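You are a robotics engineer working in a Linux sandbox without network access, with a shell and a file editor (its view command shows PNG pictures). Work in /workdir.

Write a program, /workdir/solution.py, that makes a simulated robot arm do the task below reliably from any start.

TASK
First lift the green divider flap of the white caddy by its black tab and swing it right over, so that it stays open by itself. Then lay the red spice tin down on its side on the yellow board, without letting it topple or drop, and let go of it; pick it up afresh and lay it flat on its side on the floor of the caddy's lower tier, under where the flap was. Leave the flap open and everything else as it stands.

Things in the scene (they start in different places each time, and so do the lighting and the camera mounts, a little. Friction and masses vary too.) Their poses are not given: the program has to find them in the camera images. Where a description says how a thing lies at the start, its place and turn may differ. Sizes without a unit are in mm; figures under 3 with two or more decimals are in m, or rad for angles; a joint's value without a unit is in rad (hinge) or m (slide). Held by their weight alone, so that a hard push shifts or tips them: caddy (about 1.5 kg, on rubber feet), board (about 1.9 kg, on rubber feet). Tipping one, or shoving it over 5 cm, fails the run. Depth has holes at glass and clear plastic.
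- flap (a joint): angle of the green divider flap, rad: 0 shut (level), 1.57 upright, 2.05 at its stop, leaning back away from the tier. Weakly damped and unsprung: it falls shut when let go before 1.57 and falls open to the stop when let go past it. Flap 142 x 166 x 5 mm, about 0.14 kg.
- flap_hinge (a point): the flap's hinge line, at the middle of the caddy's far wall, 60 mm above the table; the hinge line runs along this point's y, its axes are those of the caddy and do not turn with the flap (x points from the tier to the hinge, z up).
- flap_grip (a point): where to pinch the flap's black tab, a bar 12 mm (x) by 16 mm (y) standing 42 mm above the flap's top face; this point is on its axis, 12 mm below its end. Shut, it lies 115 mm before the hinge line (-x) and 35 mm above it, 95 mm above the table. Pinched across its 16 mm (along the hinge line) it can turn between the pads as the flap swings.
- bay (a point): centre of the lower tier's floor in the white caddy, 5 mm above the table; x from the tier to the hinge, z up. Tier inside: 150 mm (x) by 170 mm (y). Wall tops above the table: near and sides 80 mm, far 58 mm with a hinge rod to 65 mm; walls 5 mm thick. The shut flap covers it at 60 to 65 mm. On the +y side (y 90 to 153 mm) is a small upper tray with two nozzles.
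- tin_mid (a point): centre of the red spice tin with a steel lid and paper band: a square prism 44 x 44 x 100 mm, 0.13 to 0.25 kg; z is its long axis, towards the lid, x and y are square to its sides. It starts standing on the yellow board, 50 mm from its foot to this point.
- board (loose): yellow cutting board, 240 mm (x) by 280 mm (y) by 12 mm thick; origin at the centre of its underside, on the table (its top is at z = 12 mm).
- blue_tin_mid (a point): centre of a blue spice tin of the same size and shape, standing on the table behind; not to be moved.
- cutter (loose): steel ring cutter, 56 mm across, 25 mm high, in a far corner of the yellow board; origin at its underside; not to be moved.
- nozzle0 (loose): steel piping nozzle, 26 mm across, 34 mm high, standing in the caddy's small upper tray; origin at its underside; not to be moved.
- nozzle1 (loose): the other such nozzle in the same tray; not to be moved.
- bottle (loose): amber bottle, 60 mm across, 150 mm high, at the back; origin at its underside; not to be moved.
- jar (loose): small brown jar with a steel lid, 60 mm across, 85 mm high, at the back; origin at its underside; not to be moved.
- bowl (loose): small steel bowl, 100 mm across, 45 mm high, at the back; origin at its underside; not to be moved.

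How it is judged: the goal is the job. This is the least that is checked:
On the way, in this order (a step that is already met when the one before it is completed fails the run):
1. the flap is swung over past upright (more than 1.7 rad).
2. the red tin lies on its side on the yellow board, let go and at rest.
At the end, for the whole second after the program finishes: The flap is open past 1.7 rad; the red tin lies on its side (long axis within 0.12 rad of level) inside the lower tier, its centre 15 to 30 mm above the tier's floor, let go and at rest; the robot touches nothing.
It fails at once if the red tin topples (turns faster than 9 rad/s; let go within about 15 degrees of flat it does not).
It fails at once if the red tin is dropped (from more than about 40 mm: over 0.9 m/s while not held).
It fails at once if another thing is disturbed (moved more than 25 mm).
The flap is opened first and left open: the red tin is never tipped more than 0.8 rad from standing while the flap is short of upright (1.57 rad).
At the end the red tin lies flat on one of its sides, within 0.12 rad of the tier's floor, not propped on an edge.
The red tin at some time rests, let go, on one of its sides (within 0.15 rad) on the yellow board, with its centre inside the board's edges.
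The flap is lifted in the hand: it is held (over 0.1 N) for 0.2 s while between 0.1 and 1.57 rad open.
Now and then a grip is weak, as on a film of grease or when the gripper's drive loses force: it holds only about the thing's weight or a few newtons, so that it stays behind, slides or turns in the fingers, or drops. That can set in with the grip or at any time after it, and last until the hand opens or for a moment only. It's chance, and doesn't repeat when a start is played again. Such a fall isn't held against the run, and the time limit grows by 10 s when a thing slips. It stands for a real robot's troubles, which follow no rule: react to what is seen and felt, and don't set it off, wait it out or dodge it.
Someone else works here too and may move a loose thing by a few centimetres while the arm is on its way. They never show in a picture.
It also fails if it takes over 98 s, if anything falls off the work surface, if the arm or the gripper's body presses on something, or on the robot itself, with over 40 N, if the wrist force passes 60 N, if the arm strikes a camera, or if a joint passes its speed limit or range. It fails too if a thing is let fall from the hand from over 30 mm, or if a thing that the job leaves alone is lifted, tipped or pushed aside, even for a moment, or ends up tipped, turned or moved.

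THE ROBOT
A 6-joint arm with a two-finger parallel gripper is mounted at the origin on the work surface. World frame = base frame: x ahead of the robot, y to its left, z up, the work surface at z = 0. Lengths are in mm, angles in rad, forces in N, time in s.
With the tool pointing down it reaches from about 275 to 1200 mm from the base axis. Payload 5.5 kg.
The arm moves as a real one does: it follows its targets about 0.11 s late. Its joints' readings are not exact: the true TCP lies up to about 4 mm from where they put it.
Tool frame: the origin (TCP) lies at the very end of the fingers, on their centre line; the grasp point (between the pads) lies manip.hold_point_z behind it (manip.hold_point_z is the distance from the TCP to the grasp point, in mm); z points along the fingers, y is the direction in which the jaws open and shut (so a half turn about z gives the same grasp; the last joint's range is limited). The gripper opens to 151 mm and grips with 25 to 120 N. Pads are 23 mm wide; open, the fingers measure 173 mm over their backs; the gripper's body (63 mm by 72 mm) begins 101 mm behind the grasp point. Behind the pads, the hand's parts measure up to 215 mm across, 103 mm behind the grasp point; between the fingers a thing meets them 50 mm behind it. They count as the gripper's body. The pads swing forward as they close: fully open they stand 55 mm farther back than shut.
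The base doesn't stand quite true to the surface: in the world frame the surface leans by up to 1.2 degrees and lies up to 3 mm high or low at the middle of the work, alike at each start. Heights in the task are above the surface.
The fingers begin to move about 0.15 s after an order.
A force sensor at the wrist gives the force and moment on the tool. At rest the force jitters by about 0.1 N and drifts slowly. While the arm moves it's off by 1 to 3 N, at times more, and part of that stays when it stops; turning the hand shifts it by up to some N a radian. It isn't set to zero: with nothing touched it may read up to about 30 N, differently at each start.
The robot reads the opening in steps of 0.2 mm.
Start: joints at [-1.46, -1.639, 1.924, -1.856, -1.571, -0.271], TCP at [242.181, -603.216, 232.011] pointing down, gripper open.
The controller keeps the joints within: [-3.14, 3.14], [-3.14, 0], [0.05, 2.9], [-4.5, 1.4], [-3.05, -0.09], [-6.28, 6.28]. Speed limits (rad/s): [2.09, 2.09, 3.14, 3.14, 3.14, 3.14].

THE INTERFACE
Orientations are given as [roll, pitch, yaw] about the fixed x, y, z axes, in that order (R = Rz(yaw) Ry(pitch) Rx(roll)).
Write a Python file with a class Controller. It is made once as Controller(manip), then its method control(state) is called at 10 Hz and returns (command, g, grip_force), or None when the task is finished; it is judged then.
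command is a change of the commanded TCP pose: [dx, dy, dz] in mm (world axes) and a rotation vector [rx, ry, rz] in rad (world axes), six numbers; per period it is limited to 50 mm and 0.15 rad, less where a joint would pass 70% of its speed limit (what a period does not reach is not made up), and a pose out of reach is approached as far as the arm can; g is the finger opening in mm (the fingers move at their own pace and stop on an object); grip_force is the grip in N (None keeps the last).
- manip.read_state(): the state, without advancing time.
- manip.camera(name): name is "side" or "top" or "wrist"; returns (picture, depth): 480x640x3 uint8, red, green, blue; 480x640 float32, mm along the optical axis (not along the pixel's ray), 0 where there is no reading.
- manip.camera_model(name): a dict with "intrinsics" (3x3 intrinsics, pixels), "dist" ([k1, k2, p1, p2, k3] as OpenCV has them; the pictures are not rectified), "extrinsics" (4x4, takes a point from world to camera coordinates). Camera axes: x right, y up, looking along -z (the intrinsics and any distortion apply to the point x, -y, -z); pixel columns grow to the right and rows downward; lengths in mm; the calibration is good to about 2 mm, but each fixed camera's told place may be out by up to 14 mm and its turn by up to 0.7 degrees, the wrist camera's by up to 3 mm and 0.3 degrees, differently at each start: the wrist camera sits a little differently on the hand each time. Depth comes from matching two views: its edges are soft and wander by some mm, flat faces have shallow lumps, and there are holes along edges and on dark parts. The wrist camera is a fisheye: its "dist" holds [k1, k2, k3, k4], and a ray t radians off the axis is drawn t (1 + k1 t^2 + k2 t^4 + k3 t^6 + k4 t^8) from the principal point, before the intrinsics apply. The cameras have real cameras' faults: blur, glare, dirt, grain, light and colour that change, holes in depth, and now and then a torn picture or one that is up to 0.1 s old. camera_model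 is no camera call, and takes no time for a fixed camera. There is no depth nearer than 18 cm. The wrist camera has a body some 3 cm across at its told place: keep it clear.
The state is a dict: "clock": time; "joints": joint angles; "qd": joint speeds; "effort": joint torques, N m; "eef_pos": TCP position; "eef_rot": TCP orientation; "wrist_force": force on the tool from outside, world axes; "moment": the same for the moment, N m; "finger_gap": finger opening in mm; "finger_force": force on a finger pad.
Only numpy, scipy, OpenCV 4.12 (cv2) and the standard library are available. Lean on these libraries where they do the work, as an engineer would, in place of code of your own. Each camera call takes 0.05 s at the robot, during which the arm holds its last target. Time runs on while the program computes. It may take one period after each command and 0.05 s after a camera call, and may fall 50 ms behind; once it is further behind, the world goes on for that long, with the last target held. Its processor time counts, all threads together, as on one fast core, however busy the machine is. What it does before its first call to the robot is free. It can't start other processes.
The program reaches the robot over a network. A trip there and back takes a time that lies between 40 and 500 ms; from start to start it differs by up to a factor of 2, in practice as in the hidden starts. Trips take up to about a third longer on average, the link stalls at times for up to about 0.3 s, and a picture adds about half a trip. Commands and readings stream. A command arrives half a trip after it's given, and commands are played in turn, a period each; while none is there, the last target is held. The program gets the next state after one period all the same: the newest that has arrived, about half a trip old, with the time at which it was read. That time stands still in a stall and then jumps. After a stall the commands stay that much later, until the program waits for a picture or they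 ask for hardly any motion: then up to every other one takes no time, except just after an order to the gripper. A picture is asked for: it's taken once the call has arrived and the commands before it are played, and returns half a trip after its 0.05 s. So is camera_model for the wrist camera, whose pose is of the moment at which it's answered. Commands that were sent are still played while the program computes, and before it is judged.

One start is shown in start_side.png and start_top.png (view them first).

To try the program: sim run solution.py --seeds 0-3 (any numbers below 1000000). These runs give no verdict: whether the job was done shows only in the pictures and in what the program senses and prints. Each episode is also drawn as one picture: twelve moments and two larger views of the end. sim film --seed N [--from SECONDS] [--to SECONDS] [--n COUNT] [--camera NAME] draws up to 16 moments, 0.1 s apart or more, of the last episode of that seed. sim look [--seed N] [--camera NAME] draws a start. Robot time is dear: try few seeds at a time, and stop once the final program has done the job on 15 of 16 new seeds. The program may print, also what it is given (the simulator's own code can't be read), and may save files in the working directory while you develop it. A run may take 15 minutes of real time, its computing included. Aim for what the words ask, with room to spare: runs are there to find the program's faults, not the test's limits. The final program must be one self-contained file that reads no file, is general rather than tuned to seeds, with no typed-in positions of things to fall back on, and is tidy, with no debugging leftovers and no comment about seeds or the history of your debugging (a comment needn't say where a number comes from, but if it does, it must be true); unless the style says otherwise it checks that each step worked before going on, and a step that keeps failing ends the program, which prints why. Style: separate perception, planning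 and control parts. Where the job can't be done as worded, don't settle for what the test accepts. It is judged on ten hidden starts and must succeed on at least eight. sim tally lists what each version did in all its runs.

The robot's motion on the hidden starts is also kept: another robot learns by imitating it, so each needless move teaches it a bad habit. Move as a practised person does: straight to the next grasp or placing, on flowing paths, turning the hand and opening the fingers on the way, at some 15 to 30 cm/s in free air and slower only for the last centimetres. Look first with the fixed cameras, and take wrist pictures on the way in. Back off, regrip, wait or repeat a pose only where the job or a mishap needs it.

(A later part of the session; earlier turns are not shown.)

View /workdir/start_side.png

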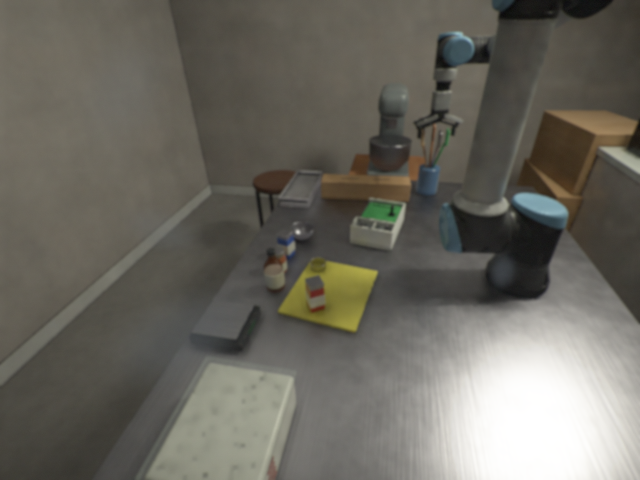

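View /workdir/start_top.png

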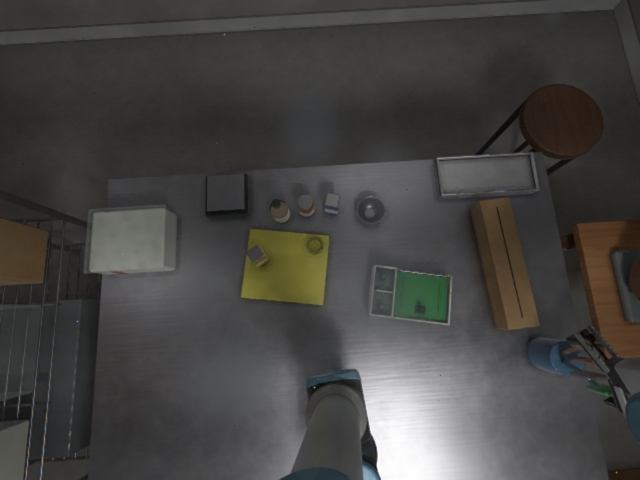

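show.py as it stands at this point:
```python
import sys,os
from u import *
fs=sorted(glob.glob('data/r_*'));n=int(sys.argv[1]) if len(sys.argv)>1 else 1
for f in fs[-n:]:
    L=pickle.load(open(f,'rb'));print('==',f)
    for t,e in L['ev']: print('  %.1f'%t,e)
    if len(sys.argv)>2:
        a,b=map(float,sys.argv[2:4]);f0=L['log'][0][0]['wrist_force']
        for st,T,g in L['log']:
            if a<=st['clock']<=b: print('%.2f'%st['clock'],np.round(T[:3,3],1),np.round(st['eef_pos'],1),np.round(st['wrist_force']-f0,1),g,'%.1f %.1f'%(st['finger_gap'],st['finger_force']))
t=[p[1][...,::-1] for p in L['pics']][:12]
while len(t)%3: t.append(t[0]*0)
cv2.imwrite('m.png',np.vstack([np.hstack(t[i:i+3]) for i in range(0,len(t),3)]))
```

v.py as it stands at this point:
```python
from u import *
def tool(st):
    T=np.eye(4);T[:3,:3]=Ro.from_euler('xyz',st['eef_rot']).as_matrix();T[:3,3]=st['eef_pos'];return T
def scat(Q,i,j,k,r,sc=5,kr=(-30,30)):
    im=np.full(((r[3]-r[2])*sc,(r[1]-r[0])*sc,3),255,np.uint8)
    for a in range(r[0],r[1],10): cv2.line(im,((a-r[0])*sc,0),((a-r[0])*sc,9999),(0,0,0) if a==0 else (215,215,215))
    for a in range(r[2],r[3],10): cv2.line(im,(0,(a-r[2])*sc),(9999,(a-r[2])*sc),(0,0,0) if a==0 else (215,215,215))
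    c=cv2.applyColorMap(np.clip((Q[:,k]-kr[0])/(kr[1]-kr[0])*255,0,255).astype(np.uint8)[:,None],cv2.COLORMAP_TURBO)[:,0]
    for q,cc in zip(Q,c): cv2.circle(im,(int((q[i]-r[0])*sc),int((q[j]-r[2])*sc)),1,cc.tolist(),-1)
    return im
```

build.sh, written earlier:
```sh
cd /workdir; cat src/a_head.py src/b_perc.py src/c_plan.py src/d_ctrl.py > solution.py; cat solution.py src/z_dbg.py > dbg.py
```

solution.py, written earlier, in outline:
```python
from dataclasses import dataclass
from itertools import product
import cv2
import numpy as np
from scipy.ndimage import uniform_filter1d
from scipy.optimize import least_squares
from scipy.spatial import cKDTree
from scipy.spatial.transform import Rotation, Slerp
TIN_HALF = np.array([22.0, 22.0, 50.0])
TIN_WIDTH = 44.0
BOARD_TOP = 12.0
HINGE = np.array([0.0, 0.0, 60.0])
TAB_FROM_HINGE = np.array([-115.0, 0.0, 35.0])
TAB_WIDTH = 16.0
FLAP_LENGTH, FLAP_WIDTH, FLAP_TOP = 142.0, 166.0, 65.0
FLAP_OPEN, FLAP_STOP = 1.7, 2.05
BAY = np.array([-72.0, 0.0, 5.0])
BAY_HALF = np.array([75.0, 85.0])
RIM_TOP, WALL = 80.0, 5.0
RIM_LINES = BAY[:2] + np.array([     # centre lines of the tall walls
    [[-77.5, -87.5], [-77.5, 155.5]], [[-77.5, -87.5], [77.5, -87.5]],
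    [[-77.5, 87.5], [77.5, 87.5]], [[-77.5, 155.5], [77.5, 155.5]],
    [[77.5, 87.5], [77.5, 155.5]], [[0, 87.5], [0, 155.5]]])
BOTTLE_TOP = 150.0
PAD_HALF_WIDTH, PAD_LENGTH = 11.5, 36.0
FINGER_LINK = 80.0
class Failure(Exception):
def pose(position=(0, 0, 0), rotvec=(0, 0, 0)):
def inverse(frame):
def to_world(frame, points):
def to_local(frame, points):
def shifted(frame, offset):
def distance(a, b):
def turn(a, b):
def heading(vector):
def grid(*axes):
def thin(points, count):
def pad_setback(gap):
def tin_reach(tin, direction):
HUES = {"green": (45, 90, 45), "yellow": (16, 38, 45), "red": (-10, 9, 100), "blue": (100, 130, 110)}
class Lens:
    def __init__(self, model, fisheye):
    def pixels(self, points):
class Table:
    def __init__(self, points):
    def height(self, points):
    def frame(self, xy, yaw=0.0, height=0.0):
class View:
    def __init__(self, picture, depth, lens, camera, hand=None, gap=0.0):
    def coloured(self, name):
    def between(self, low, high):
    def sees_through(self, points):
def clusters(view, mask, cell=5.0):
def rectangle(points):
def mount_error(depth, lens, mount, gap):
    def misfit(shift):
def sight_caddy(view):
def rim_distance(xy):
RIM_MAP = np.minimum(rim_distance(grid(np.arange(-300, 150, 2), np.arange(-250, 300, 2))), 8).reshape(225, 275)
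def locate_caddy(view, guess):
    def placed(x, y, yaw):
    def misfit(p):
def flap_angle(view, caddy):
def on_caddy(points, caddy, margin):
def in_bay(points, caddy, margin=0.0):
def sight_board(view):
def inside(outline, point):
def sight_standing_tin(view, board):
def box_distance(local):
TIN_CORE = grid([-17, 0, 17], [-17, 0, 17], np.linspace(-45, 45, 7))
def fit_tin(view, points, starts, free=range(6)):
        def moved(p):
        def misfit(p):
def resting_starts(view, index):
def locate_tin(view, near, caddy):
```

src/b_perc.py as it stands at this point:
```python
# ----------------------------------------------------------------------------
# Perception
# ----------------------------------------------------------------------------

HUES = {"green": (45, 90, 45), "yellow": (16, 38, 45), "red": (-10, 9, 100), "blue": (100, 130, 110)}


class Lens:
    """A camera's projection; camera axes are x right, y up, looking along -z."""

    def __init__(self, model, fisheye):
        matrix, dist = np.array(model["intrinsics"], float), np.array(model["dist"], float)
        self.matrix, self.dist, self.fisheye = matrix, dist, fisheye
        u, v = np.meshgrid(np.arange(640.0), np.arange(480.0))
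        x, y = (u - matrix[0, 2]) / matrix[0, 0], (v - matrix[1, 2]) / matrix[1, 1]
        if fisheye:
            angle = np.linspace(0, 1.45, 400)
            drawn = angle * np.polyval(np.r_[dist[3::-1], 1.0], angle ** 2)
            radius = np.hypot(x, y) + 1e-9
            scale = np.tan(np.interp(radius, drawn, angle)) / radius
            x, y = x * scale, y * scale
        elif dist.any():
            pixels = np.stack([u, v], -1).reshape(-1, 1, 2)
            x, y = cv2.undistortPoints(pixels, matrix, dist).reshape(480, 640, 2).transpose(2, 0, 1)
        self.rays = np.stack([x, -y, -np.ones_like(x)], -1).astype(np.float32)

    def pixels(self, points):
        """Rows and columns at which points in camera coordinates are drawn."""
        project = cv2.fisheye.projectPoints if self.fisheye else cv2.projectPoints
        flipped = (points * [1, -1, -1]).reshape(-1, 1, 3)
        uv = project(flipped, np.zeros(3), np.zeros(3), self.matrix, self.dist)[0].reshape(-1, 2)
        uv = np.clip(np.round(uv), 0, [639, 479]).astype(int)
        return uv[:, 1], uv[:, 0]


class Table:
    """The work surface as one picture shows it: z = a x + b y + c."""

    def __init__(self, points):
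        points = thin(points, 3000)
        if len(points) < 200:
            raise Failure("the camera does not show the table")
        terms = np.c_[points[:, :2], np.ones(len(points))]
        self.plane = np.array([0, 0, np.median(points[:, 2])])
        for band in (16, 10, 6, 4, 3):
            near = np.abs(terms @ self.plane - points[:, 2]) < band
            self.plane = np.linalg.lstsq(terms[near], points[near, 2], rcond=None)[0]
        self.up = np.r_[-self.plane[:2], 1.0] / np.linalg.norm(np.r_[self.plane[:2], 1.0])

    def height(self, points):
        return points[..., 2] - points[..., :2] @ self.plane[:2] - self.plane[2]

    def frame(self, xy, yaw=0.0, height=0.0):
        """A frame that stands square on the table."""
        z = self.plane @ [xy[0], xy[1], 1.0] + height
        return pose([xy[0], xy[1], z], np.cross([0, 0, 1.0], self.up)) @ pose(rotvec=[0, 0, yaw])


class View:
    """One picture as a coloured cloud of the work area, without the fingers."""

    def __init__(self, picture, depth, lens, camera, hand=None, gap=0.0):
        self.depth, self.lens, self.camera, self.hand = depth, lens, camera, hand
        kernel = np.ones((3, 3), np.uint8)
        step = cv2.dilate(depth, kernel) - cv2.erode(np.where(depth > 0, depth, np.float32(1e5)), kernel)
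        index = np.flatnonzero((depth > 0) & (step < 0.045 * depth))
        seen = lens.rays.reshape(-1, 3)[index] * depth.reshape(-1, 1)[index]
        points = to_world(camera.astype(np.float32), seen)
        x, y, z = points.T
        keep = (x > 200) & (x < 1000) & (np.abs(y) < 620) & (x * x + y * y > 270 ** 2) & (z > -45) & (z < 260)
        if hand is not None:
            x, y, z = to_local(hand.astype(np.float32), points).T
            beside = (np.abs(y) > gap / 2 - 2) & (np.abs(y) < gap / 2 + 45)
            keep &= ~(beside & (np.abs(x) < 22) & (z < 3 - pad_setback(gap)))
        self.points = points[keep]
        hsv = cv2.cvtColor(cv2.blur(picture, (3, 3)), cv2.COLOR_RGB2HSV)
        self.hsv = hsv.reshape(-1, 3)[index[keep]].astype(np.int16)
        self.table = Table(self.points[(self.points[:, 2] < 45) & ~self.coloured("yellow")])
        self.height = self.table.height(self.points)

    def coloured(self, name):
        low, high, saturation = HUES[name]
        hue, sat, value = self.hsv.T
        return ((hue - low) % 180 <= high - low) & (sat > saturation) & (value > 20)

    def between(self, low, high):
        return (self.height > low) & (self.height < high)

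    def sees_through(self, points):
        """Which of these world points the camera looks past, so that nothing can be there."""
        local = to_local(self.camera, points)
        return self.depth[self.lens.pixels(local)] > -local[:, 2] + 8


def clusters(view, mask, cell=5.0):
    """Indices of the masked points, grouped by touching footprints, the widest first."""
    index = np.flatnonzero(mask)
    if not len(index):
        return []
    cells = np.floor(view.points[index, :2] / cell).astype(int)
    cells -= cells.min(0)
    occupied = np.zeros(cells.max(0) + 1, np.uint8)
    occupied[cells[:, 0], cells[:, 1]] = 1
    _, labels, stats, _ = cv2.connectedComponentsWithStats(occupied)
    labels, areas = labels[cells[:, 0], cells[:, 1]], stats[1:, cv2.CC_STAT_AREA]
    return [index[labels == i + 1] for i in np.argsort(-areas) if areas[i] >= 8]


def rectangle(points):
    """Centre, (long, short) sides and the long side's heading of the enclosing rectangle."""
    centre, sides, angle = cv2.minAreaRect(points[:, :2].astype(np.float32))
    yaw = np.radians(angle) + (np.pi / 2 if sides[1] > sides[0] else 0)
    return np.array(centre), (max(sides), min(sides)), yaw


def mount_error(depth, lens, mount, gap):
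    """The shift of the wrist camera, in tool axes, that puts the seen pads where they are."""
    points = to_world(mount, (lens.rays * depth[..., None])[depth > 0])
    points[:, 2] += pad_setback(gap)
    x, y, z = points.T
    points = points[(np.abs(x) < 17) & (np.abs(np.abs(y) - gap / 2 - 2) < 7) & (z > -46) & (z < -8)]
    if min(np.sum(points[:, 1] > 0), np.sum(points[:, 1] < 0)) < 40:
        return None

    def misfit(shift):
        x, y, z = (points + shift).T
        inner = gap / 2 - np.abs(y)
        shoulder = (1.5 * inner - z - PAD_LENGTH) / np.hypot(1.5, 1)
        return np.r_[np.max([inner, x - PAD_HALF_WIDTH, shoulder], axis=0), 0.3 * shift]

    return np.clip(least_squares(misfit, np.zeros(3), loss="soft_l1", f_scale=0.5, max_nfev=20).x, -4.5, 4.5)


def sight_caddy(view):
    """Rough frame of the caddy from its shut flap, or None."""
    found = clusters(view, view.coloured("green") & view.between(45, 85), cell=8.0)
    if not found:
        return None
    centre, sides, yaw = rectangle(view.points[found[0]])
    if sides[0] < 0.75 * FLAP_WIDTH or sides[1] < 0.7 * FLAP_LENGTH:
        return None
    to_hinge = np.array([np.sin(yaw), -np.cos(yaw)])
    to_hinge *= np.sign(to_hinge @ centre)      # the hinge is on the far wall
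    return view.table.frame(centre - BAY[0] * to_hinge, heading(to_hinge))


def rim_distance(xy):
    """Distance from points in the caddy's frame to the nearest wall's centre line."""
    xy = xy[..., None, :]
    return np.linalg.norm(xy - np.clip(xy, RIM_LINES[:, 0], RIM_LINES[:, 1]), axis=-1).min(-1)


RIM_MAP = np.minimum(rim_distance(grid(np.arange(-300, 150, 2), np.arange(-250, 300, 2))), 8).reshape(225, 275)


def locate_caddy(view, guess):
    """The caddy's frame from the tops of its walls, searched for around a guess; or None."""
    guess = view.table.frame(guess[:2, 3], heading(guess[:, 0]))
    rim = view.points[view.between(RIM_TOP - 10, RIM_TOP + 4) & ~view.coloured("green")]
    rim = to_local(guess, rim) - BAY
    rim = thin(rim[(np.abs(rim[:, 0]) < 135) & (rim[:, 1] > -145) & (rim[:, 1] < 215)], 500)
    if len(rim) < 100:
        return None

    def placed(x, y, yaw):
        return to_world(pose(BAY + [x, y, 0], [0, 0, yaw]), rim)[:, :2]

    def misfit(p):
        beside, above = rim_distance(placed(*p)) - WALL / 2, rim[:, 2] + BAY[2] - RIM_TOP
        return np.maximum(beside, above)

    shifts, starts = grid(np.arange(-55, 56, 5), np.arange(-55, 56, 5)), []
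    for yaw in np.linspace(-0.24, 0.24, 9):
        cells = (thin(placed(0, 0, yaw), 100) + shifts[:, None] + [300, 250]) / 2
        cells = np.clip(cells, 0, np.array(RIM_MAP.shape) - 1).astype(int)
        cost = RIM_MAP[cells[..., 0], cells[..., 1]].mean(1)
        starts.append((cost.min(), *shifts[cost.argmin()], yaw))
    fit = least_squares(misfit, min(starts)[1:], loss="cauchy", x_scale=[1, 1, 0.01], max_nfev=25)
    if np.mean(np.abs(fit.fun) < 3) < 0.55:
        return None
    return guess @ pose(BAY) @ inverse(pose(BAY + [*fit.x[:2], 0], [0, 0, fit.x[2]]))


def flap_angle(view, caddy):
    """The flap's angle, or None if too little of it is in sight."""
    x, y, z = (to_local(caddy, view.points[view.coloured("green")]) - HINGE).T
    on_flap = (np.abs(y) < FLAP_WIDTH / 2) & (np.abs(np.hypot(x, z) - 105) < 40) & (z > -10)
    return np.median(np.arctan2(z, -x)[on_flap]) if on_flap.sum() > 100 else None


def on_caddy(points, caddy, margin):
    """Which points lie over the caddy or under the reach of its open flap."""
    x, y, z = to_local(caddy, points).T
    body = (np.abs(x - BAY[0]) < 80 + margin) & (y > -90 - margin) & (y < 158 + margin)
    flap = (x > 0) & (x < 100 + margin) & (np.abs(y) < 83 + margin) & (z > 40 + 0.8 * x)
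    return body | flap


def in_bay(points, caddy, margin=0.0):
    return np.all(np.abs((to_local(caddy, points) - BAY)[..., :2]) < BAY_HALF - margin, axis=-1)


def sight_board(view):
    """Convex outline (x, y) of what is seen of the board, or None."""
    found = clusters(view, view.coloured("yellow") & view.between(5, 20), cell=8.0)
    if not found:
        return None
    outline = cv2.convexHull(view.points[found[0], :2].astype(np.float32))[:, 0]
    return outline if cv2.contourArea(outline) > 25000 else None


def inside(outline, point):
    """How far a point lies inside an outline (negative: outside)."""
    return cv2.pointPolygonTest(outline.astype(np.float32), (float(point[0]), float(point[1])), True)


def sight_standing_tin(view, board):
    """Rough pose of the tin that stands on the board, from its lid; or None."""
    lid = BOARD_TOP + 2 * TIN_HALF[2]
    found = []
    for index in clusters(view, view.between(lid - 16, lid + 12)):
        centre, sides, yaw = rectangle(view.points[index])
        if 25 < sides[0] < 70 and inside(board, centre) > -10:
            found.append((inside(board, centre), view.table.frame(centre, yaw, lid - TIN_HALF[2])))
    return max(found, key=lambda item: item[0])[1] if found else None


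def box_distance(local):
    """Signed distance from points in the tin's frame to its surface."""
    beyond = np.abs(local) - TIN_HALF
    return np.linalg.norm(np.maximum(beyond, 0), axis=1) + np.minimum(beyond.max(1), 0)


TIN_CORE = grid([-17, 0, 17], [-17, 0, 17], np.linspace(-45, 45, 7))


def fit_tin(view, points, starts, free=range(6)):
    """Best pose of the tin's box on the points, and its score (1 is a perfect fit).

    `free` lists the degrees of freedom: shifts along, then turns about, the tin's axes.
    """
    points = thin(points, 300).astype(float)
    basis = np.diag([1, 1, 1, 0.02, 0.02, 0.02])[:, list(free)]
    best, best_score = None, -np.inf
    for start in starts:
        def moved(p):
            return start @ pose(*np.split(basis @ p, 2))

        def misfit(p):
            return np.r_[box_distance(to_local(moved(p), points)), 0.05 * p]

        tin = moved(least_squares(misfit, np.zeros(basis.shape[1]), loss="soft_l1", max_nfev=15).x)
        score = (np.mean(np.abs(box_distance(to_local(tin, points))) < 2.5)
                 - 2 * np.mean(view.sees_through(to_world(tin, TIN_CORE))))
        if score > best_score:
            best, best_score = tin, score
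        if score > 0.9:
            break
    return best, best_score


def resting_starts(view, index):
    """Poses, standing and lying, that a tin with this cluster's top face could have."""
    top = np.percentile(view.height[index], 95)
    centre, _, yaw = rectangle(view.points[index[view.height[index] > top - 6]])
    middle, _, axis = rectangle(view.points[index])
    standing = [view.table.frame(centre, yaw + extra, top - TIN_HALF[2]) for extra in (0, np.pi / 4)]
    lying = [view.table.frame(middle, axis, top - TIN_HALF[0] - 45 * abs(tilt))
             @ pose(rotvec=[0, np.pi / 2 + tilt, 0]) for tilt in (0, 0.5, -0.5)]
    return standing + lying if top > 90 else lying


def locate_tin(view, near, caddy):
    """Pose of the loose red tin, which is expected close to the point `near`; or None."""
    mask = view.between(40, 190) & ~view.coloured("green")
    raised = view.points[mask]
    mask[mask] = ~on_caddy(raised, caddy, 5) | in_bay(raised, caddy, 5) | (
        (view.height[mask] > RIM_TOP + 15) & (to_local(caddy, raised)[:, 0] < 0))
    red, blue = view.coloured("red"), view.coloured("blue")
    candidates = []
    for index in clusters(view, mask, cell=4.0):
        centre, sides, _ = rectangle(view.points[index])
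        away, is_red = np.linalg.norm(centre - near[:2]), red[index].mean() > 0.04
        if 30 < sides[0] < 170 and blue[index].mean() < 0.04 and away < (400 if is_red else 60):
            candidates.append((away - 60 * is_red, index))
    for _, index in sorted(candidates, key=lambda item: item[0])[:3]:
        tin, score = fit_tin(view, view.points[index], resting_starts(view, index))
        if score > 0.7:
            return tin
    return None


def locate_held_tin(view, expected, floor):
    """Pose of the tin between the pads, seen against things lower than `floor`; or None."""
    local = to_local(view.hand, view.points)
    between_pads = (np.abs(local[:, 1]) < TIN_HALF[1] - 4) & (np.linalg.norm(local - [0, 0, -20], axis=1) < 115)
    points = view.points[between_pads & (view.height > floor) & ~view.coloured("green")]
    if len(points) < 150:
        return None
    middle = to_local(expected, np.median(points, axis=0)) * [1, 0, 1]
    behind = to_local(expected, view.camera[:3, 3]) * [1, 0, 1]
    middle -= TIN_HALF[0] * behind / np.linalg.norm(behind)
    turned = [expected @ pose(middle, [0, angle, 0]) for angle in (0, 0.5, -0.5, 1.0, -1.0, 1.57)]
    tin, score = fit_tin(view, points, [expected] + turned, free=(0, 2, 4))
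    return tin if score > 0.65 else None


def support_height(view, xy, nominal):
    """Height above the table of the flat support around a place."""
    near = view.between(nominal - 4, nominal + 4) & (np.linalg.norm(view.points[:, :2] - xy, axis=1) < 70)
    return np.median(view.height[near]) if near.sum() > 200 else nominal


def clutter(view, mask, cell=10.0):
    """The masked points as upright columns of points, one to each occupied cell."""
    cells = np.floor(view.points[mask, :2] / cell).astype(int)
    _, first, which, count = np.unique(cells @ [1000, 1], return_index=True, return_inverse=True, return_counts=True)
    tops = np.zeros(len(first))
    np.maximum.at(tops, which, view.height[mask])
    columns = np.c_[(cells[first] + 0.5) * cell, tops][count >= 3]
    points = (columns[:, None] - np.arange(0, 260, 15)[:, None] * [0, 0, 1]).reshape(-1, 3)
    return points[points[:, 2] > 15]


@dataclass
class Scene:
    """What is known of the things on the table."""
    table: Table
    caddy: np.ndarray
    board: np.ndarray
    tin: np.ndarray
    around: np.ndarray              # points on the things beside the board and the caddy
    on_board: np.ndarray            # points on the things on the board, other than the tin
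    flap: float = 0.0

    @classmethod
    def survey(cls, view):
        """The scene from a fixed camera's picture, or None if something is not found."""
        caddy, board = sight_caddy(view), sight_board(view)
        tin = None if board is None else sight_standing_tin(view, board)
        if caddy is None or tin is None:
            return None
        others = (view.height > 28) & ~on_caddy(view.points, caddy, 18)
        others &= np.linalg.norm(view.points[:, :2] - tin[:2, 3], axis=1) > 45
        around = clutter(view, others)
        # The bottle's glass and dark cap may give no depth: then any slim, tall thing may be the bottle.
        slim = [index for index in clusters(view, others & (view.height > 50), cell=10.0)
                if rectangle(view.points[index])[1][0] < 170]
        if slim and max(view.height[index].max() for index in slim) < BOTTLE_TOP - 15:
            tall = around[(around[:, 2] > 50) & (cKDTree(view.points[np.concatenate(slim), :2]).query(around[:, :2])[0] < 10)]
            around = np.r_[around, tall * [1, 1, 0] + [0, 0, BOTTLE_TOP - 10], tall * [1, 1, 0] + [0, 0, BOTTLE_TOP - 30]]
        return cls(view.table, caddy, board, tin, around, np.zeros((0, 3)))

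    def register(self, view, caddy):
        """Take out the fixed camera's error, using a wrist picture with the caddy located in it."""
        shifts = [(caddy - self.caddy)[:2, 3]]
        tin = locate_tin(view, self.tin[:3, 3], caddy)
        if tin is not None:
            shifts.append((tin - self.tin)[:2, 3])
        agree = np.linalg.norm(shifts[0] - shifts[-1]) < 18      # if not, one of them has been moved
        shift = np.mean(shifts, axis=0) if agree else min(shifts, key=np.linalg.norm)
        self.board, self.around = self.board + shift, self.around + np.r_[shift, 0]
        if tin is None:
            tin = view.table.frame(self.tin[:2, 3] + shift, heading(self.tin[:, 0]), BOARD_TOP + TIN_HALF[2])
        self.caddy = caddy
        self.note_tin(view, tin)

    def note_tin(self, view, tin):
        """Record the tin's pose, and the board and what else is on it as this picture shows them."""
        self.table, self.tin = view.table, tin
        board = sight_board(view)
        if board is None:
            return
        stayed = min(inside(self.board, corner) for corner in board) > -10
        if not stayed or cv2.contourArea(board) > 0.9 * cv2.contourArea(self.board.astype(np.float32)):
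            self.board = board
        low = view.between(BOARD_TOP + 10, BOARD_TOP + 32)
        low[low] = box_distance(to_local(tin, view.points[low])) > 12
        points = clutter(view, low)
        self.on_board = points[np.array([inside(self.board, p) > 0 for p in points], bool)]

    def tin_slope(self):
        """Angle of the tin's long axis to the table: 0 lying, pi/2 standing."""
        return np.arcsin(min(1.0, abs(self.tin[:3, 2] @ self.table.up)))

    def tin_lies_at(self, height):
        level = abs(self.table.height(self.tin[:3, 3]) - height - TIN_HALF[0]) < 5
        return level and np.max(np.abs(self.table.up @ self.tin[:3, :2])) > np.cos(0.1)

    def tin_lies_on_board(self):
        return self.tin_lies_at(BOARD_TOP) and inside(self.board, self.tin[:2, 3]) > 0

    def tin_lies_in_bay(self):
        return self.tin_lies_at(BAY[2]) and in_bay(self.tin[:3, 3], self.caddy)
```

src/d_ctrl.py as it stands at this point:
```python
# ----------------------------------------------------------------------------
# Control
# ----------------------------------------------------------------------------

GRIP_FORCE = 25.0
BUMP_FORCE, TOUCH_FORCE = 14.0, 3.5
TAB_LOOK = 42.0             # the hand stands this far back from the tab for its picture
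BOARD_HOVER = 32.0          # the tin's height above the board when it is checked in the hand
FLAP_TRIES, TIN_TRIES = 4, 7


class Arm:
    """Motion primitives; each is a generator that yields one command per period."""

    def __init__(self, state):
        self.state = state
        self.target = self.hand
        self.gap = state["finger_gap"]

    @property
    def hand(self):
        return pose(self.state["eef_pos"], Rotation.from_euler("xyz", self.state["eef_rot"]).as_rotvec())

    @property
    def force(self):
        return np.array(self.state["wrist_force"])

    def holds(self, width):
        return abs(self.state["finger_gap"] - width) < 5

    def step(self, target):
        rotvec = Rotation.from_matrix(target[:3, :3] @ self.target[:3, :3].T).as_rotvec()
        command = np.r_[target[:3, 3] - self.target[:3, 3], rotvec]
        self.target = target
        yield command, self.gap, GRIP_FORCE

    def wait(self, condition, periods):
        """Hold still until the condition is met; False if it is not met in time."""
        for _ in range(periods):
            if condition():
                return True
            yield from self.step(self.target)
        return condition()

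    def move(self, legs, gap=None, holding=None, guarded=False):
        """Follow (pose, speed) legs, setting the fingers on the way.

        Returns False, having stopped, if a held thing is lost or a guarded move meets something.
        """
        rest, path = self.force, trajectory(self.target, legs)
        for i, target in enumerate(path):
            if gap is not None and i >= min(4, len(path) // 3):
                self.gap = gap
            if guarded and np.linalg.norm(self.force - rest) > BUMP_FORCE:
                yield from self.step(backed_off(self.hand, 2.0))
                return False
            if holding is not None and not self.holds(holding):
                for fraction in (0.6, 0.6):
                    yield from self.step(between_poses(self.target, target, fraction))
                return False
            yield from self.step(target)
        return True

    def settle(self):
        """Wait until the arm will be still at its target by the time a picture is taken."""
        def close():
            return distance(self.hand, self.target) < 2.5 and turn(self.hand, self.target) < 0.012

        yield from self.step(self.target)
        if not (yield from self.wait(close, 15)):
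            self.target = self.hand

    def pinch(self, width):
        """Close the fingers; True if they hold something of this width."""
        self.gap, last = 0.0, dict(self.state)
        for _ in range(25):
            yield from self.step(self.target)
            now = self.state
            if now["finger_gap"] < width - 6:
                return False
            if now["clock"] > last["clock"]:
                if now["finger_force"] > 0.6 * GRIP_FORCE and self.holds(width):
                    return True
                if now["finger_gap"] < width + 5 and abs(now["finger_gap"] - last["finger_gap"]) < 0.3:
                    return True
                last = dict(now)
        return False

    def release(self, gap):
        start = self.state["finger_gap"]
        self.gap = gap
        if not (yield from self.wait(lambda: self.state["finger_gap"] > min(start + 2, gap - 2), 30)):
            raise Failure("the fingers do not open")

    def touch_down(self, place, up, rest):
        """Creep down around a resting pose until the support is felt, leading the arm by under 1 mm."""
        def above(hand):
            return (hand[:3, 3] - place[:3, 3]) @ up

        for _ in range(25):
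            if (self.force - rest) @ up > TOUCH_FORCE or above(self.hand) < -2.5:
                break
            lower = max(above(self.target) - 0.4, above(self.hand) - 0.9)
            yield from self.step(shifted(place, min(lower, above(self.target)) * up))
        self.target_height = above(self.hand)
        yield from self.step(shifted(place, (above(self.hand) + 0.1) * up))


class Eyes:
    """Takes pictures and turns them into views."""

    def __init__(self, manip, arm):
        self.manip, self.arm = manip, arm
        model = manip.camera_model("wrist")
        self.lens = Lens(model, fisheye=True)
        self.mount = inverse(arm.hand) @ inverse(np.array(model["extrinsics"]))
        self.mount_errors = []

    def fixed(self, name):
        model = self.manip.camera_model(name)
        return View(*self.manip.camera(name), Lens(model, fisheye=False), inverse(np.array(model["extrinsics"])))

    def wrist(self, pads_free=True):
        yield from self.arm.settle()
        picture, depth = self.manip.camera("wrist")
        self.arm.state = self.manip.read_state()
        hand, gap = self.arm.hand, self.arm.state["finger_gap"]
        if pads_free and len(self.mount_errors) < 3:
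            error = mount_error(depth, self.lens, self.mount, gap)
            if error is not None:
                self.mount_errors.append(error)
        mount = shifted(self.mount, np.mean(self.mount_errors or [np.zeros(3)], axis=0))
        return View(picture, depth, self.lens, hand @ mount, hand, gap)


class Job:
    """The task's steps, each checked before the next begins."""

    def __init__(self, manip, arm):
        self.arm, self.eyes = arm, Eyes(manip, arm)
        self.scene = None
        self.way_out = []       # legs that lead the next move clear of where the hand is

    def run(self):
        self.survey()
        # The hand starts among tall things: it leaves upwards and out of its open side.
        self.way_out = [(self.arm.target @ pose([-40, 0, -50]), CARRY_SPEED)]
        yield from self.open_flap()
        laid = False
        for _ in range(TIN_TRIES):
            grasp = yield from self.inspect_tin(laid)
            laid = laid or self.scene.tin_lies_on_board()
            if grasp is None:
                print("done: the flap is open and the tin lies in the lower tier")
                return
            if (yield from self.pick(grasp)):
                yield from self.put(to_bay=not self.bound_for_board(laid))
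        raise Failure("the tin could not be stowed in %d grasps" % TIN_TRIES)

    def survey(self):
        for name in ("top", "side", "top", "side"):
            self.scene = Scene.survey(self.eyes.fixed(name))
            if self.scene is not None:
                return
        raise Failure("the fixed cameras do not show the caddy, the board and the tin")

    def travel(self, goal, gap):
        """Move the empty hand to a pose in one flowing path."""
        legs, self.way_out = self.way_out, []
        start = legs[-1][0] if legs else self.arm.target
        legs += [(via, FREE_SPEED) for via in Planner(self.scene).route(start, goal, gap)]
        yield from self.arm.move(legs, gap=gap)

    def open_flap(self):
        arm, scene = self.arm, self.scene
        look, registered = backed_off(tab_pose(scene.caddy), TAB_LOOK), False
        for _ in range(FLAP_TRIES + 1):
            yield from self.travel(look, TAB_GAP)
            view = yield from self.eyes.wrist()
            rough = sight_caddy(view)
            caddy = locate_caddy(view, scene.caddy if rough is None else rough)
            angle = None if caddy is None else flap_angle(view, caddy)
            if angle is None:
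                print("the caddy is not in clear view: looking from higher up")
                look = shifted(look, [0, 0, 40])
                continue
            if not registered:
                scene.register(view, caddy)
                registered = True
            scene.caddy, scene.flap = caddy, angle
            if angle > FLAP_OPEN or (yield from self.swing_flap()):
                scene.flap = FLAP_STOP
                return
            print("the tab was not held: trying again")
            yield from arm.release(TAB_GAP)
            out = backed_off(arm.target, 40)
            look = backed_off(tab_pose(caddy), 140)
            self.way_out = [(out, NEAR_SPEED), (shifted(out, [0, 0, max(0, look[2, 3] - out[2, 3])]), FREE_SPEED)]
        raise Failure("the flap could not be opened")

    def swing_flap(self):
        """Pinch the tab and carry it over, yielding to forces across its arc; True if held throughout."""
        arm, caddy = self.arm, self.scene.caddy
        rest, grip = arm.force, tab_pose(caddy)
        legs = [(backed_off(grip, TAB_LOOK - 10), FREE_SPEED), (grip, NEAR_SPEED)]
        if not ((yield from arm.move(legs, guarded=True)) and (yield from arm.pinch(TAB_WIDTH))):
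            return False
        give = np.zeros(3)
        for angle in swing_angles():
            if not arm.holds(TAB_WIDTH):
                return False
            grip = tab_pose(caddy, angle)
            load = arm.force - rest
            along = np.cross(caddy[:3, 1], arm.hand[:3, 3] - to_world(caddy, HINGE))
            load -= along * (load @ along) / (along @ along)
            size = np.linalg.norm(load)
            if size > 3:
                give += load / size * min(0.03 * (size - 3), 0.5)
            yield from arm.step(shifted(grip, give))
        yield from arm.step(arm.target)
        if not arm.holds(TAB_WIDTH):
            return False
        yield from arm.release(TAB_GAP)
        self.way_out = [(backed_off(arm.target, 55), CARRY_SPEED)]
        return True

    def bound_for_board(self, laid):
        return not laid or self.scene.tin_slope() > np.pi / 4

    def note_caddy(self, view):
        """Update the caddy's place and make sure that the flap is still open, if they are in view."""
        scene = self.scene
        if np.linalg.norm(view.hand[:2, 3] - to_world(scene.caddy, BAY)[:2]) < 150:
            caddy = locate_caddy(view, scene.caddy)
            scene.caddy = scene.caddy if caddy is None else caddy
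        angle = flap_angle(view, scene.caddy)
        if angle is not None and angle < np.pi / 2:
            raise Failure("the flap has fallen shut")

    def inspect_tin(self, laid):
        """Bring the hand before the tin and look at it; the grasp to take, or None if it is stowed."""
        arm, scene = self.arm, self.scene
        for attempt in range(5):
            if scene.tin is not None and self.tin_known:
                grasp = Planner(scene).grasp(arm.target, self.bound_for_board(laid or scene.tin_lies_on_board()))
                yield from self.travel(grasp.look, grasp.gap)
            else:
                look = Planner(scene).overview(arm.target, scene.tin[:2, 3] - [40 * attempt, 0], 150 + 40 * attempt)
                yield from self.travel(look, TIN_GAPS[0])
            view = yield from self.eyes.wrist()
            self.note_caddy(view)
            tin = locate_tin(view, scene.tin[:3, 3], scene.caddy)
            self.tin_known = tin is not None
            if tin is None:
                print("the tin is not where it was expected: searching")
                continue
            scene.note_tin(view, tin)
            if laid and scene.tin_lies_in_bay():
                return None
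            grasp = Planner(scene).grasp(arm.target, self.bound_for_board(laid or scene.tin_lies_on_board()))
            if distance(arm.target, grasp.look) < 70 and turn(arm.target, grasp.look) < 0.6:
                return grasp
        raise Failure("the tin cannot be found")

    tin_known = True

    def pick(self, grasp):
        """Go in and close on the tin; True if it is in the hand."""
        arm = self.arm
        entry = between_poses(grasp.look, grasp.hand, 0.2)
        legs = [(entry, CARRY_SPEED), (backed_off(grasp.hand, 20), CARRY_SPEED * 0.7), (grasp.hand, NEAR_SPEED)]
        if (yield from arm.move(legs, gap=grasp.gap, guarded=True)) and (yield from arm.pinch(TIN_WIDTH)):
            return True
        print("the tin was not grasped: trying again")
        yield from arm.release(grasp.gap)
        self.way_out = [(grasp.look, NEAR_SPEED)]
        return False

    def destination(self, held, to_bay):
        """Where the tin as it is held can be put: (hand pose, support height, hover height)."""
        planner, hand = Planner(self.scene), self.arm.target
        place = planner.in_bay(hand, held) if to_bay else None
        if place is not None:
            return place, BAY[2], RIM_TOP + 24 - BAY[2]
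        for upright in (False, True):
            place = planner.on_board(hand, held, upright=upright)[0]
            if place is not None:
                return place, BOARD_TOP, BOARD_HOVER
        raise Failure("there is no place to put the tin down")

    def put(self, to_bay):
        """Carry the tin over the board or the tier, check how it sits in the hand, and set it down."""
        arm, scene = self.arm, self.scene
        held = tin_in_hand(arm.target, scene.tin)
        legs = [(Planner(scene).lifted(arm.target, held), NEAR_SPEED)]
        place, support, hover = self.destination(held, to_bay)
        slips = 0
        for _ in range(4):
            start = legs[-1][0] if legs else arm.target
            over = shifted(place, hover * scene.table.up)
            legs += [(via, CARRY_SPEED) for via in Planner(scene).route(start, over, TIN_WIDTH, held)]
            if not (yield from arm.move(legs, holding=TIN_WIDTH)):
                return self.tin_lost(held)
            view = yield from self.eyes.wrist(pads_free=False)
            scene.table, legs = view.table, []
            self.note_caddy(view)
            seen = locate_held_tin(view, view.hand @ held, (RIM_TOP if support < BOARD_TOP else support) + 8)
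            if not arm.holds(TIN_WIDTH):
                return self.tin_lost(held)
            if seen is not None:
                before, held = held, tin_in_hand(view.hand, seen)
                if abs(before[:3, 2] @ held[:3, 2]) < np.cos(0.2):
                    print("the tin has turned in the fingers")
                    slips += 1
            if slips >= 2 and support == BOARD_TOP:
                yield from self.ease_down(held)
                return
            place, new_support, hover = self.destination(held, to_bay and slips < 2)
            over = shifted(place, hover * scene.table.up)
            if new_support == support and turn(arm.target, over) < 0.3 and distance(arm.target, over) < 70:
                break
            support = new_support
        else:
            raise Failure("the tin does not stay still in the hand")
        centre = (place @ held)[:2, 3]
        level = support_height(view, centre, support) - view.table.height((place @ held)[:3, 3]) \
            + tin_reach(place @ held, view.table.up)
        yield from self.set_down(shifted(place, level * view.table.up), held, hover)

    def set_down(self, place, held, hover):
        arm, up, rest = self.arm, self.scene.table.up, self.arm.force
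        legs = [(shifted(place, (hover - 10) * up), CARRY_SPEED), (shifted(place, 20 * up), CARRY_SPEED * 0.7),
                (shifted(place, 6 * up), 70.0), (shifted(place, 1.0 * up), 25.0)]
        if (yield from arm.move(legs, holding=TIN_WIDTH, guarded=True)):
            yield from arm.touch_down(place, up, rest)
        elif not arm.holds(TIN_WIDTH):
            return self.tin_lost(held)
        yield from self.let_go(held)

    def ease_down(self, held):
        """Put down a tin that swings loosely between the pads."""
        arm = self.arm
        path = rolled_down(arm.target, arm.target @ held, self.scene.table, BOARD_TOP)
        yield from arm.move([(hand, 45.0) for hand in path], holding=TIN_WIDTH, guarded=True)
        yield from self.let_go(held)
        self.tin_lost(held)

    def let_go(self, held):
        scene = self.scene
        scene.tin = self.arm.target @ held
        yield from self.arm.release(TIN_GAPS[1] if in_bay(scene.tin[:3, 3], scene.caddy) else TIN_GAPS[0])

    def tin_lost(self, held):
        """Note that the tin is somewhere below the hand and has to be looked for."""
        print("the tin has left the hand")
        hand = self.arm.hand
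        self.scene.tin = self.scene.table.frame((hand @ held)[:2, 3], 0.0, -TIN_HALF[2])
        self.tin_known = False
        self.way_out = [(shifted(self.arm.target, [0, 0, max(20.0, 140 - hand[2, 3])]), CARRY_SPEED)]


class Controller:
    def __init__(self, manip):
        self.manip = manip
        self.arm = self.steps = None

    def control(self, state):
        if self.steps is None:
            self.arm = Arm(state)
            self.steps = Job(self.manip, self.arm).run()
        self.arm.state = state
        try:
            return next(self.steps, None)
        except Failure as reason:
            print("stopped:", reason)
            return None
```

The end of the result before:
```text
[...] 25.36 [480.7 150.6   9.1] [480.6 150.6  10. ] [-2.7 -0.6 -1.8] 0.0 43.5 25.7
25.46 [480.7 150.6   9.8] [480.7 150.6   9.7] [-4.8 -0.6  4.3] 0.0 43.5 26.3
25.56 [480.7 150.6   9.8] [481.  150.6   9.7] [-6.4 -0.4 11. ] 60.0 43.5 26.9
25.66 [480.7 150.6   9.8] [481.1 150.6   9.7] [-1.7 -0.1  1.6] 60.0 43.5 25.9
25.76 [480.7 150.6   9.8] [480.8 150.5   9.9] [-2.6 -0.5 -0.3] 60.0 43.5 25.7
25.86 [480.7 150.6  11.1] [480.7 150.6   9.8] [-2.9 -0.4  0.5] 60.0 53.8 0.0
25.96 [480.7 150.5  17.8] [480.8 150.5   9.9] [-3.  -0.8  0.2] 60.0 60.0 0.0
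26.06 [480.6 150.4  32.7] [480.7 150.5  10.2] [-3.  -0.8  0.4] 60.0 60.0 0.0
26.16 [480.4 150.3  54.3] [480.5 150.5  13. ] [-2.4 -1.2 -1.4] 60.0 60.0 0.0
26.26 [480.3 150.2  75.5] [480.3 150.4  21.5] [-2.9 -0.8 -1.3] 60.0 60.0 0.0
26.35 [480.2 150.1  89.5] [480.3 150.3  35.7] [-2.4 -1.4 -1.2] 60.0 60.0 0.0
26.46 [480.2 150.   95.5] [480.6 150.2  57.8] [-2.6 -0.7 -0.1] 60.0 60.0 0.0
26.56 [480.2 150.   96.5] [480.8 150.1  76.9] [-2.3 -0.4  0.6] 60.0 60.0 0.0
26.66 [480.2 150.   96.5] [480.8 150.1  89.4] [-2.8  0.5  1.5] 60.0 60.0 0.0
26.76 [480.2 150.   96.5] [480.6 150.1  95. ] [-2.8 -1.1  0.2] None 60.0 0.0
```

```bash
cd /workdir; cat > ed.py <<'E'
def sub(fn,*pairs):
    s=open('/workdir/src/'+fn).read()
    for a,b in pairs:
        assert s.count(a)==1,(s.count(a),a)
        s=s.replace(a,b)
    open('/workdir/src/'+fn,'w').write(s)
E
python3 - <<'E'
from ed import sub
sub('b_perc.py',
('''    fit = least_squares(misfit, min(starts)[1:], loss="cauchy", x_scale=[1, 1, 0.01], max_nfev=25)
''','''    start = np.array(min(starts)[1:])
    fit = least_squares(lambda p: misfit(start + p), np.zeros(3), loss="cauchy", x_scale=[3, 3, 0.03], max_nfev=25)
'''),
('''    return guess @ pose(BAY) @ inverse(pose(BAY + [*fit.x[:2], 0], [0, 0, fit.x[2]]))''','''    x, y, yaw = start + fit.x
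    return guess @ pose(BAY) @ inverse(pose(BAY + [x, y, 0], [0, 0, yaw]))'''),
('loss="soft_l1", max_nfev=15).x)','loss="soft_l1", x_scale=4.0, max_nfev=15).x)'),
('(x > 200) & (x < 1000) & (np.abs(y) < 620)','(x > 120) & (x < 1000) & (np.abs(y) < 720)'),
)
sub('d_ctrl.py',
('''    def move(self, legs, gap=None, holding=None, guarded=False):
        """Follow (pose, speed) legs, setting the fingers on the way.
''','''    def move(self, legs, gap=None, holding=None, guarded=False, closing=False):
        """Follow (pose, speed) legs, setting the fingers on the way and, if closing, at the end.
'''),
('''                self.gap = gap
            if guarded''','''                self.gap = gap
            if closing and distance(target, path[-1]) < 2:
                self.gap = 0.0
            if guarded'''),
("arm.move(legs, guarded=True)","arm.move(legs, guarded=True, closing=True)"),
("gap=grasp.gap, guarded=True)","gap=grasp.gap, guarded=True, closing=True)"),
("        self.target_height = above(self.hand)\n",""),
("shifted(place, 1.0 * up), 25.0","shifted(place, 0.6 * up), 25.0"),
)
E
sh build.sh; sim run dbg.py --seeds 1-5; python3 show.py 5
```

```text
seed 1: ran (26.83 s, 0.42 s of it while the program computed)
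  peaks (forces smoothed over 0.04 s; joint_speed as a share of its limit): {'wrist_N': 13.04, 'joint_speed': 0.54}
  printed:
    25.3 done: the flap is open and the tin lies in the lower tier
    /workdir/data/r_1799220538_5252.pkl
seed 2: ran (27.21 s, 0.34 s of it while the program computed)
  peaks (forces smoothed over 0.04 s; joint_speed as a share of its limit): {'wrist_N': 17.23, 'joint_speed': 0.49}
  printed:
    25.6 done: the flap is open and the tin lies in the lower tier
    /workdir/data/r_1799220541_5254.pkl
seed 3: ran (25.8 s, 0.32 s of it while the program computed)
  peaks (forces smoothed over 0.04 s; joint_speed as a share of its limit): {'wrist_N': 9.59, 'joint_speed': 0.35}
  printed:
    24.3 done: the flap is open and the tin lies in the lower tier
    /workdir/data/r_1799220537_5257.pkl
seed 4: ran (26.77 s, 0.32 s of it while the program computed)
  peaks (forces smoothed over 0.04 s; joint_speed as a share of its limit): {'wrist_N': 19.87, 'joint_speed': 0.56}
  printed:
    25.2 done: the flap is open and the tin lies in the lower tier
    /workdir/data/r_1799220540_5261.pkl
seed 5: ran (25.83 s, 0.38 s of it while the program computed)
  peaks (forces smoothed over 0.04 s; joint_speed as a share of its limit): {'wrist_N': 12.65, 'joint_speed': 0.41}
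  printed:
    24.2 done: the flap is open and the tin lies in the lower tier
    /workdir/data/r_1799220568_6700.pkl
seed 1 drawn, picture: /workdir/pics/film_19_1.png
seed 2 drawn, picture: /workdir/pics/film_19_2.png
seed 3 drawn, picture: /workdir/pics/film_19_3.png
seed 4 drawn, picture: /workdir/pics/film_19_4.png
seed 5 drawn, picture: /workdir/pics/film_19_5.png
5 run
== data/r_1799220537_5257.pkl
  2.8 mount_error [-0.65  0.25  1.8 ]
  2.8 locate_caddy [ 640.33 -208.31    0.09] 0.052
  2.8 flap_angle 0.06
  2.8 fit_tin [507.   287.57  63.83] z[-0.03  0.01  1.  ] score 0.95
  9.7 mount_error [-0.65  0.41  1.51]
  9.7 flap_angle None
  9.7 fit_tin [509.38 284.63  64.35] z[-0.02 -0.    1.  ] score 1.00
  13.7 flap_angle 2.06
  13.7 fit_tin [540.55 260.24  66.83] z[-0.8   0.61  0.  ] score 1.00
  13.7 locate_held_tin d[ 0.   -0.    0.75] turn 0.007
  13.7 support_height 12.6
  15.3 touch at 0.0 F [-2.2  -0.16  9.1 ]
  16.9 mount_error [-0.58  0.4   1.32]
  16.9 flap_angle None
  16.9 fit_tin [539.22 259.75  36.1 ] z[-0.78  0.62 -0.01] score 1.00
  21.2 locate_caddy [ 639.96 -213.23    0.64] 0.047
  21.2 flap_angle 2.07
  21.2 fit_tin [ 567.58 -212.42  125.25] z[-1.   -0.05 -0.01] score 1.00
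  21.2 locate_held_tin d[ 0.36 -0.    0.11] turn 0.002
  21.2 support_height 5.4
  23.1 touch at 0.3 F [-1.84  1.28  8.82]
  24.3 locate_caddy [ 640.81 -212.7     0.82] 0.054
  24.3 flap_angle 2.06
  24.3 fit_tin [ 567.11 -218.2    27.81] z[0.99 0.1  0.01] score 1.00
  24.3 done: the flap is open and the tin lies in the lower tier
== data/r_1799220538_5252.pkl
  3.5 mount_error [0.45 2.49 1.19]
  3.5 locate_caddy [ 694.36 -144.05    1.09] 0.086
  3.5 flap_angle 0.06
  3.5 fit_tin [604.1  310.52  64.18] z[-0.01  0.02  1.  ] score 0.89
  10.4 mount_error [0.73 2.3  1.71]
  10.4 flap_angle 2.12
  10.4 fit_tin [610.77 310.19  65.61] z[-0.01 -0.01  1.  ] score 1.00
  14.4 flap_angle 2.06
  14.4 fit_tin [583.96 284.44  68.43] z[-1.   -0.09 -0.01] score 0.99
  14.4 locate_held_tin d[0.16 0.   0.22] turn 0.001
  14.4 support_height 12.3
  16.0 touch at -0.0 F [-2.92 -0.68  9.22]
  17.8 mount_error [0.69 2.32 1.76]
  17.8 flap_angle None
  17.8 fit_tin [583.58 282.95  36.11] z[1.   0.08 0.01] score 1.00
  22.1 locate_caddy [ 693.45 -143.97    0.95] 0.084
  22.1 flap_angle 2.07
  22.1 fit_tin [ 621.65 -150.35  126.24] z[1.   0.09 0.01] score 1.00
  22.1 locate_held_tin d[0.23 0.   0.12] turn 0.003
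  22.1 support_height 5.4
  24.1 touch at 0.1 F [-4.39  1.44 14.84]
  25.3 locate_caddy [ 694.01 -143.44    1.16] 0.088
  25.3 flap_angle 2.06
  25.3 fit_tin [ 620.51 -148.73   28.13] z[1.   0.08 0.01] score 1.00
  25.3 done: the flap is open and the tin lies in the lower tier
== data/r_1799220540_5261.pkl
  4.0 mount_error [-1.21  0.37 -0.39]
  4.0 locate_caddy [536.05 159.73   0.68] -0.251
  4.0 flap_angle 0.05
  4.0 fit_tin [ 414.02 -157.06   61.18] z[ 0.   -0.01  1.  ] score 0.98
  10.5 mount_error [-1.1   0.05 -0.87]
  10.5 flap_angle 2.08
  10.5 fit_tin [ 413.53 -159.25   61.95] z[-0.01  0.01  1.  ] score 1.00
  14.6 flap_angle 2.03
  14.6 fit_tin [ 413.76 -159.06   61.7 ] z[-0.84 -0.55  0.03] score 1.00
  14.6 locate_held_tin d[-1.95  0.    3.36] turn 0.044
  14.6 support_height 12.4
  16.4 touch at -0.4 F [-4.75  2.45 18.68]
  18.1 mount_error [-1.19  0.3  -0.69]
  18.1 flap_angle None
  18.1 fit_tin [ 413.04 -162.45   32.73] z[0.83 0.56 0.01] score 1.00
  21.9 locate_caddy [534.9  160.06   0.94] -0.254
  21.9 flap_angle 2.07
  21.9 fit_tin [465.63 177.1  125.53] z[ 0.97 -0.25  0.  ] score 1.00
  21.9 locate_held_tin d[ 0.43 -0.    0.34] turn 0.005
  21.9 support_height 5.4
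  24.0 touch at -0.4 F [-3.53 -0.21 11.29]
  25.2 locate_caddy [541.45 159.7    1.25] -0.203
  25.2 flap_angle 1.99
  25.2 fit_tin [464.77 177.68  27.88] z[-0.98  0.2  -0.01] score 1.00
  25.2 done: the flap is open and the tin lies in the lower tier
== data/r_1799220541_5254.pkl
  4.1 mount_error [ 1.33 -0.4   0.31]
  4.1 locate_caddy [645.41 158.37   2.41] -0.245
  4.1 flap_angle 0.06
  4.1 fit_tin [ 417.76 -162.37   63.18] z[-0.02  0.02  1.  ] score 0.98
  10.7 mount_error [ 1.56 -0.51  1.33]
  10.7 flap_angle None
  10.7 fit_tin [ 417.13 -161.27   61.78] z[-0.01  0.04  1.  ] score 1.00
  15.0 flap_angle 2.05
  15.0 fit_tin [ 453.59 -134.99   65.22] z[-0.73 -0.68  0.  ] score 1.00
  15.0 locate_held_tin d[-0.2   0.    0.35] turn 0.010
  15.0 support_height 12.2
  16.6 touch at 0.1 F [-4.5   1.47 19.4 ]
  18.4 mount_error [ 1.72 -0.42  0.83]
  18.4 flap_angle None
  18.4 fit_tin [ 452.35 -136.58   33.19] z[0.67 0.74 0.01] score 1.00
  22.2 locate_caddy [645.16 158.73   1.94] -0.246
  22.2 flap_angle 2.06
  22.2 fit_tin [574.85 175.62 126.88] z[ 0.97 -0.24  0.01] score 1.00
  22.2 locate_held_tin d[ 0.76 -0.    0.66] turn 0.000
  22.2 support_height 5.3
  24.3 touch at 0.1 F [-3.54  0.31 12.68]
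  25.6 locate_caddy [644.35 154.67   1.92] -0.244
  25.6 flap_angle 2.06
  25.6 fit_tin [574.5  175.78  28.66] z[-0.94  0.35 -0.01] score 1.00
  25.6 done: the flap is open and the tin lies in the lower tier
== data/r_1799220568_6700.pkl
  2.5 mount_error [-2.77 -0.54 -0.19]
  2.5 locate_caddy [ 497.86 -250.27   -0.96] -0.130
  2.5 flap_angle 0.06
  2.5 fit_tin [526.98 172.92  62.4 ] z[-0.04 -0.    1.  ] score 0.87
  9.1 mount_error [-2.74 -0.61  0.8 ]
  9.1 flap_angle 2.14
  9.1 fit_tin [527.83 172.31  63.58] z[-0.01  0.02  1.  ] score 1.00
  13.1 flap_angle 2.04
  13.1 fit_tin [554.04 186.79  66.7 ] z[-0.78  0.63 -0.  ] score 1.00
  13.1 locate_held_tin d[-0.34  0.    0.78] turn 0.001
  13.1 support_height 12.3
  14.9 touch at -0.4 F [-2.69  0.26  8.48]
  16.6 mount_error [-2.78 -0.59 -0.  ]
  16.6 flap_angle None
  16.6 fit_tin [553.42 188.19  35.6 ] z[-0.81  0.59 -0.01] score 1.00
  20.9 locate_caddy [ 499.45 -253.66   -1.07] -0.114
  20.9 flap_angle 2.03
  20.9 fit_tin [ 425.52 -240.89  123.95] z[-0.99  0.13 -0.01] score 1.00
  20.9 locate_held_tin d[ 0.28 -0.    0.33] turn 0.001
  20.9 support_height 5.3
  23.0 touch at -0.2 F [-2.85  3.34 12.94]
  24.2 locate_caddy [ 497.5  -254.2    -0.91] -0.126
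  24.2 flap_angle 2.05
  24.2 fit_tin [ 426.81 -247.69   25.86] z[-0.99  0.17 -0.01] score 1.00
  24.2 done: the flap is open and the tin lies in the lower tier
```

```bash
cd /workdir; python3 - <<'E'
from ed import sub
sub('b_perc.py',
('''        return None

    def placed(x, y, yaw):''','''        return None
    # Points below the top lie on a wall's face: its centre line is half a wall farther from the camera.
    on_face = np.clip((RIM_TOP - 1 - BAY[2] - rim[:, 2:]) / 2, 0, 1)
    rim = rim + on_face * WALL / 2 * np.sign(rim + BAY - to_local(guess, view.camera[:3, 3]))

    def placed(x, y, yaw):'''),
('''    def misfit(p):
        beside, above = rim_distance(placed(*p)) - WALL / 2, rim[:, 2] + BAY[2] - RIM_TOP
        return np.maximum(beside, above)

''',''),
('''lambda p: misfit(start + p), np.zeros(3), loss="cauchy", x_scale=[3, 3, 0.03], max_nfev=25)''','''lambda p: rim_distance(placed(*(start + p))), np.zeros(3),
                        loss="cauchy", f_scale=2.0, x_scale=[3, 3, 0.03], max_nfev=25)'''),
("np.mean(np.abs(fit.fun) < 3) < 0.55","np.mean(fit.fun < 4) < 0.55"),
)
E
sh build.sh; cat > rp.py <<'E'
from v import *
import solution as S, time
def views(f):
    L=pickle.load(open(f,'rb'));m=L['model_wrist'];lens=S.Lens(m,True);mount=np.linalg.inv(tool(L['log'][0][0]))@np.linalg.inv(m['extrinsics']);e=None
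    out=[]
    for n,im,dep,st in L['pics']:
        if n!='wrist':
            mm=L['model_'+n];out.append(S.View(im,dep,S.Lens(mm,False),np.linalg.inv(mm['extrinsics'])));continue
        if e is None: e=S.mount_error(dep,lens,mount,st['finger_gap'])
        T=tool(st);out.append(S.View(im,dep,lens,T@S.shifted(mount,e if e is not None else [0,0,0]),T,st['finger_gap']))
    return L,out
if __name__=='__main__':
  for f in sorted(glob.glob('data/r_*')):
    L,V=views(f);V=[v for v in V if v.hand is not None];c0=S.locate_caddy(V[0],S.sight_caddy(V[0]))
    tab=S.to_local(c0,V[0].points);tab=tab[(abs(tab[:,0]+115)<15)&(abs(tab[:,1])<20)&(tab[:,2]>75)]
    s='tab y %.1f face x %.1f | '%(np.mean(np.percentile(tab[:,1],[4,96])),np.median(tab[tab[:,2]<100,0]))
    for v in V[-2:]:
        for g in (c0,c0@S.pose([30,-35,0],[0,0,.15])):
            c=S.locate_caddy(v,g);d=np.linalg.inv(c0)@c;s+='%s %.3f  '%(np.round(d[:2,3],1),S.heading(d[:,0]))
    print(s)
E
OMP_NUM_THREADS=1 python3 rp.py
```

```text
tab y 1.6 face x -109.4 | [-0.9 -0.6] -0.008  [-0.8 -0.6] -0.007  [-0.2 -0.6] -0.004  [-0.5 -0.7] -0.003  
tab y -0.1 face x -108.7 | [-1.  -0.4] -0.008  [-0.9 -0.5] -0.006  [-0.1  0.2] -0.002  [-0.4  0.1] -0.002  
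tab y 1.6 face x -109.4 | [-1.2 -0.7] -0.005  [-1.5 -0.9] -0.007  [-0.8 -0.4] -0.004  [-0.8 -0.2] -0.000  
tab y 0.6 face x -108.8 | [-1.1 -0.5] -0.004  [-0.9 -0.5] -0.002  [-0.1 -0.4] 0.003  [-0.2 -0.5] 0.004  
tab y 0.6 face x -109.2 | [-1.4 -0.4] -0.009  [-1.5 -0.4] -0.007  [-0.5  0.1] -0.003  [-0.6 -0.1] -0.002  
tab y 0.7 face x -108.7 | [-0.3 -1.1] -0.004  [-0.1 -1.2] -0.001  [-0.1 -0.4] -0.002  [ 0.  -0.5] 0.000
```

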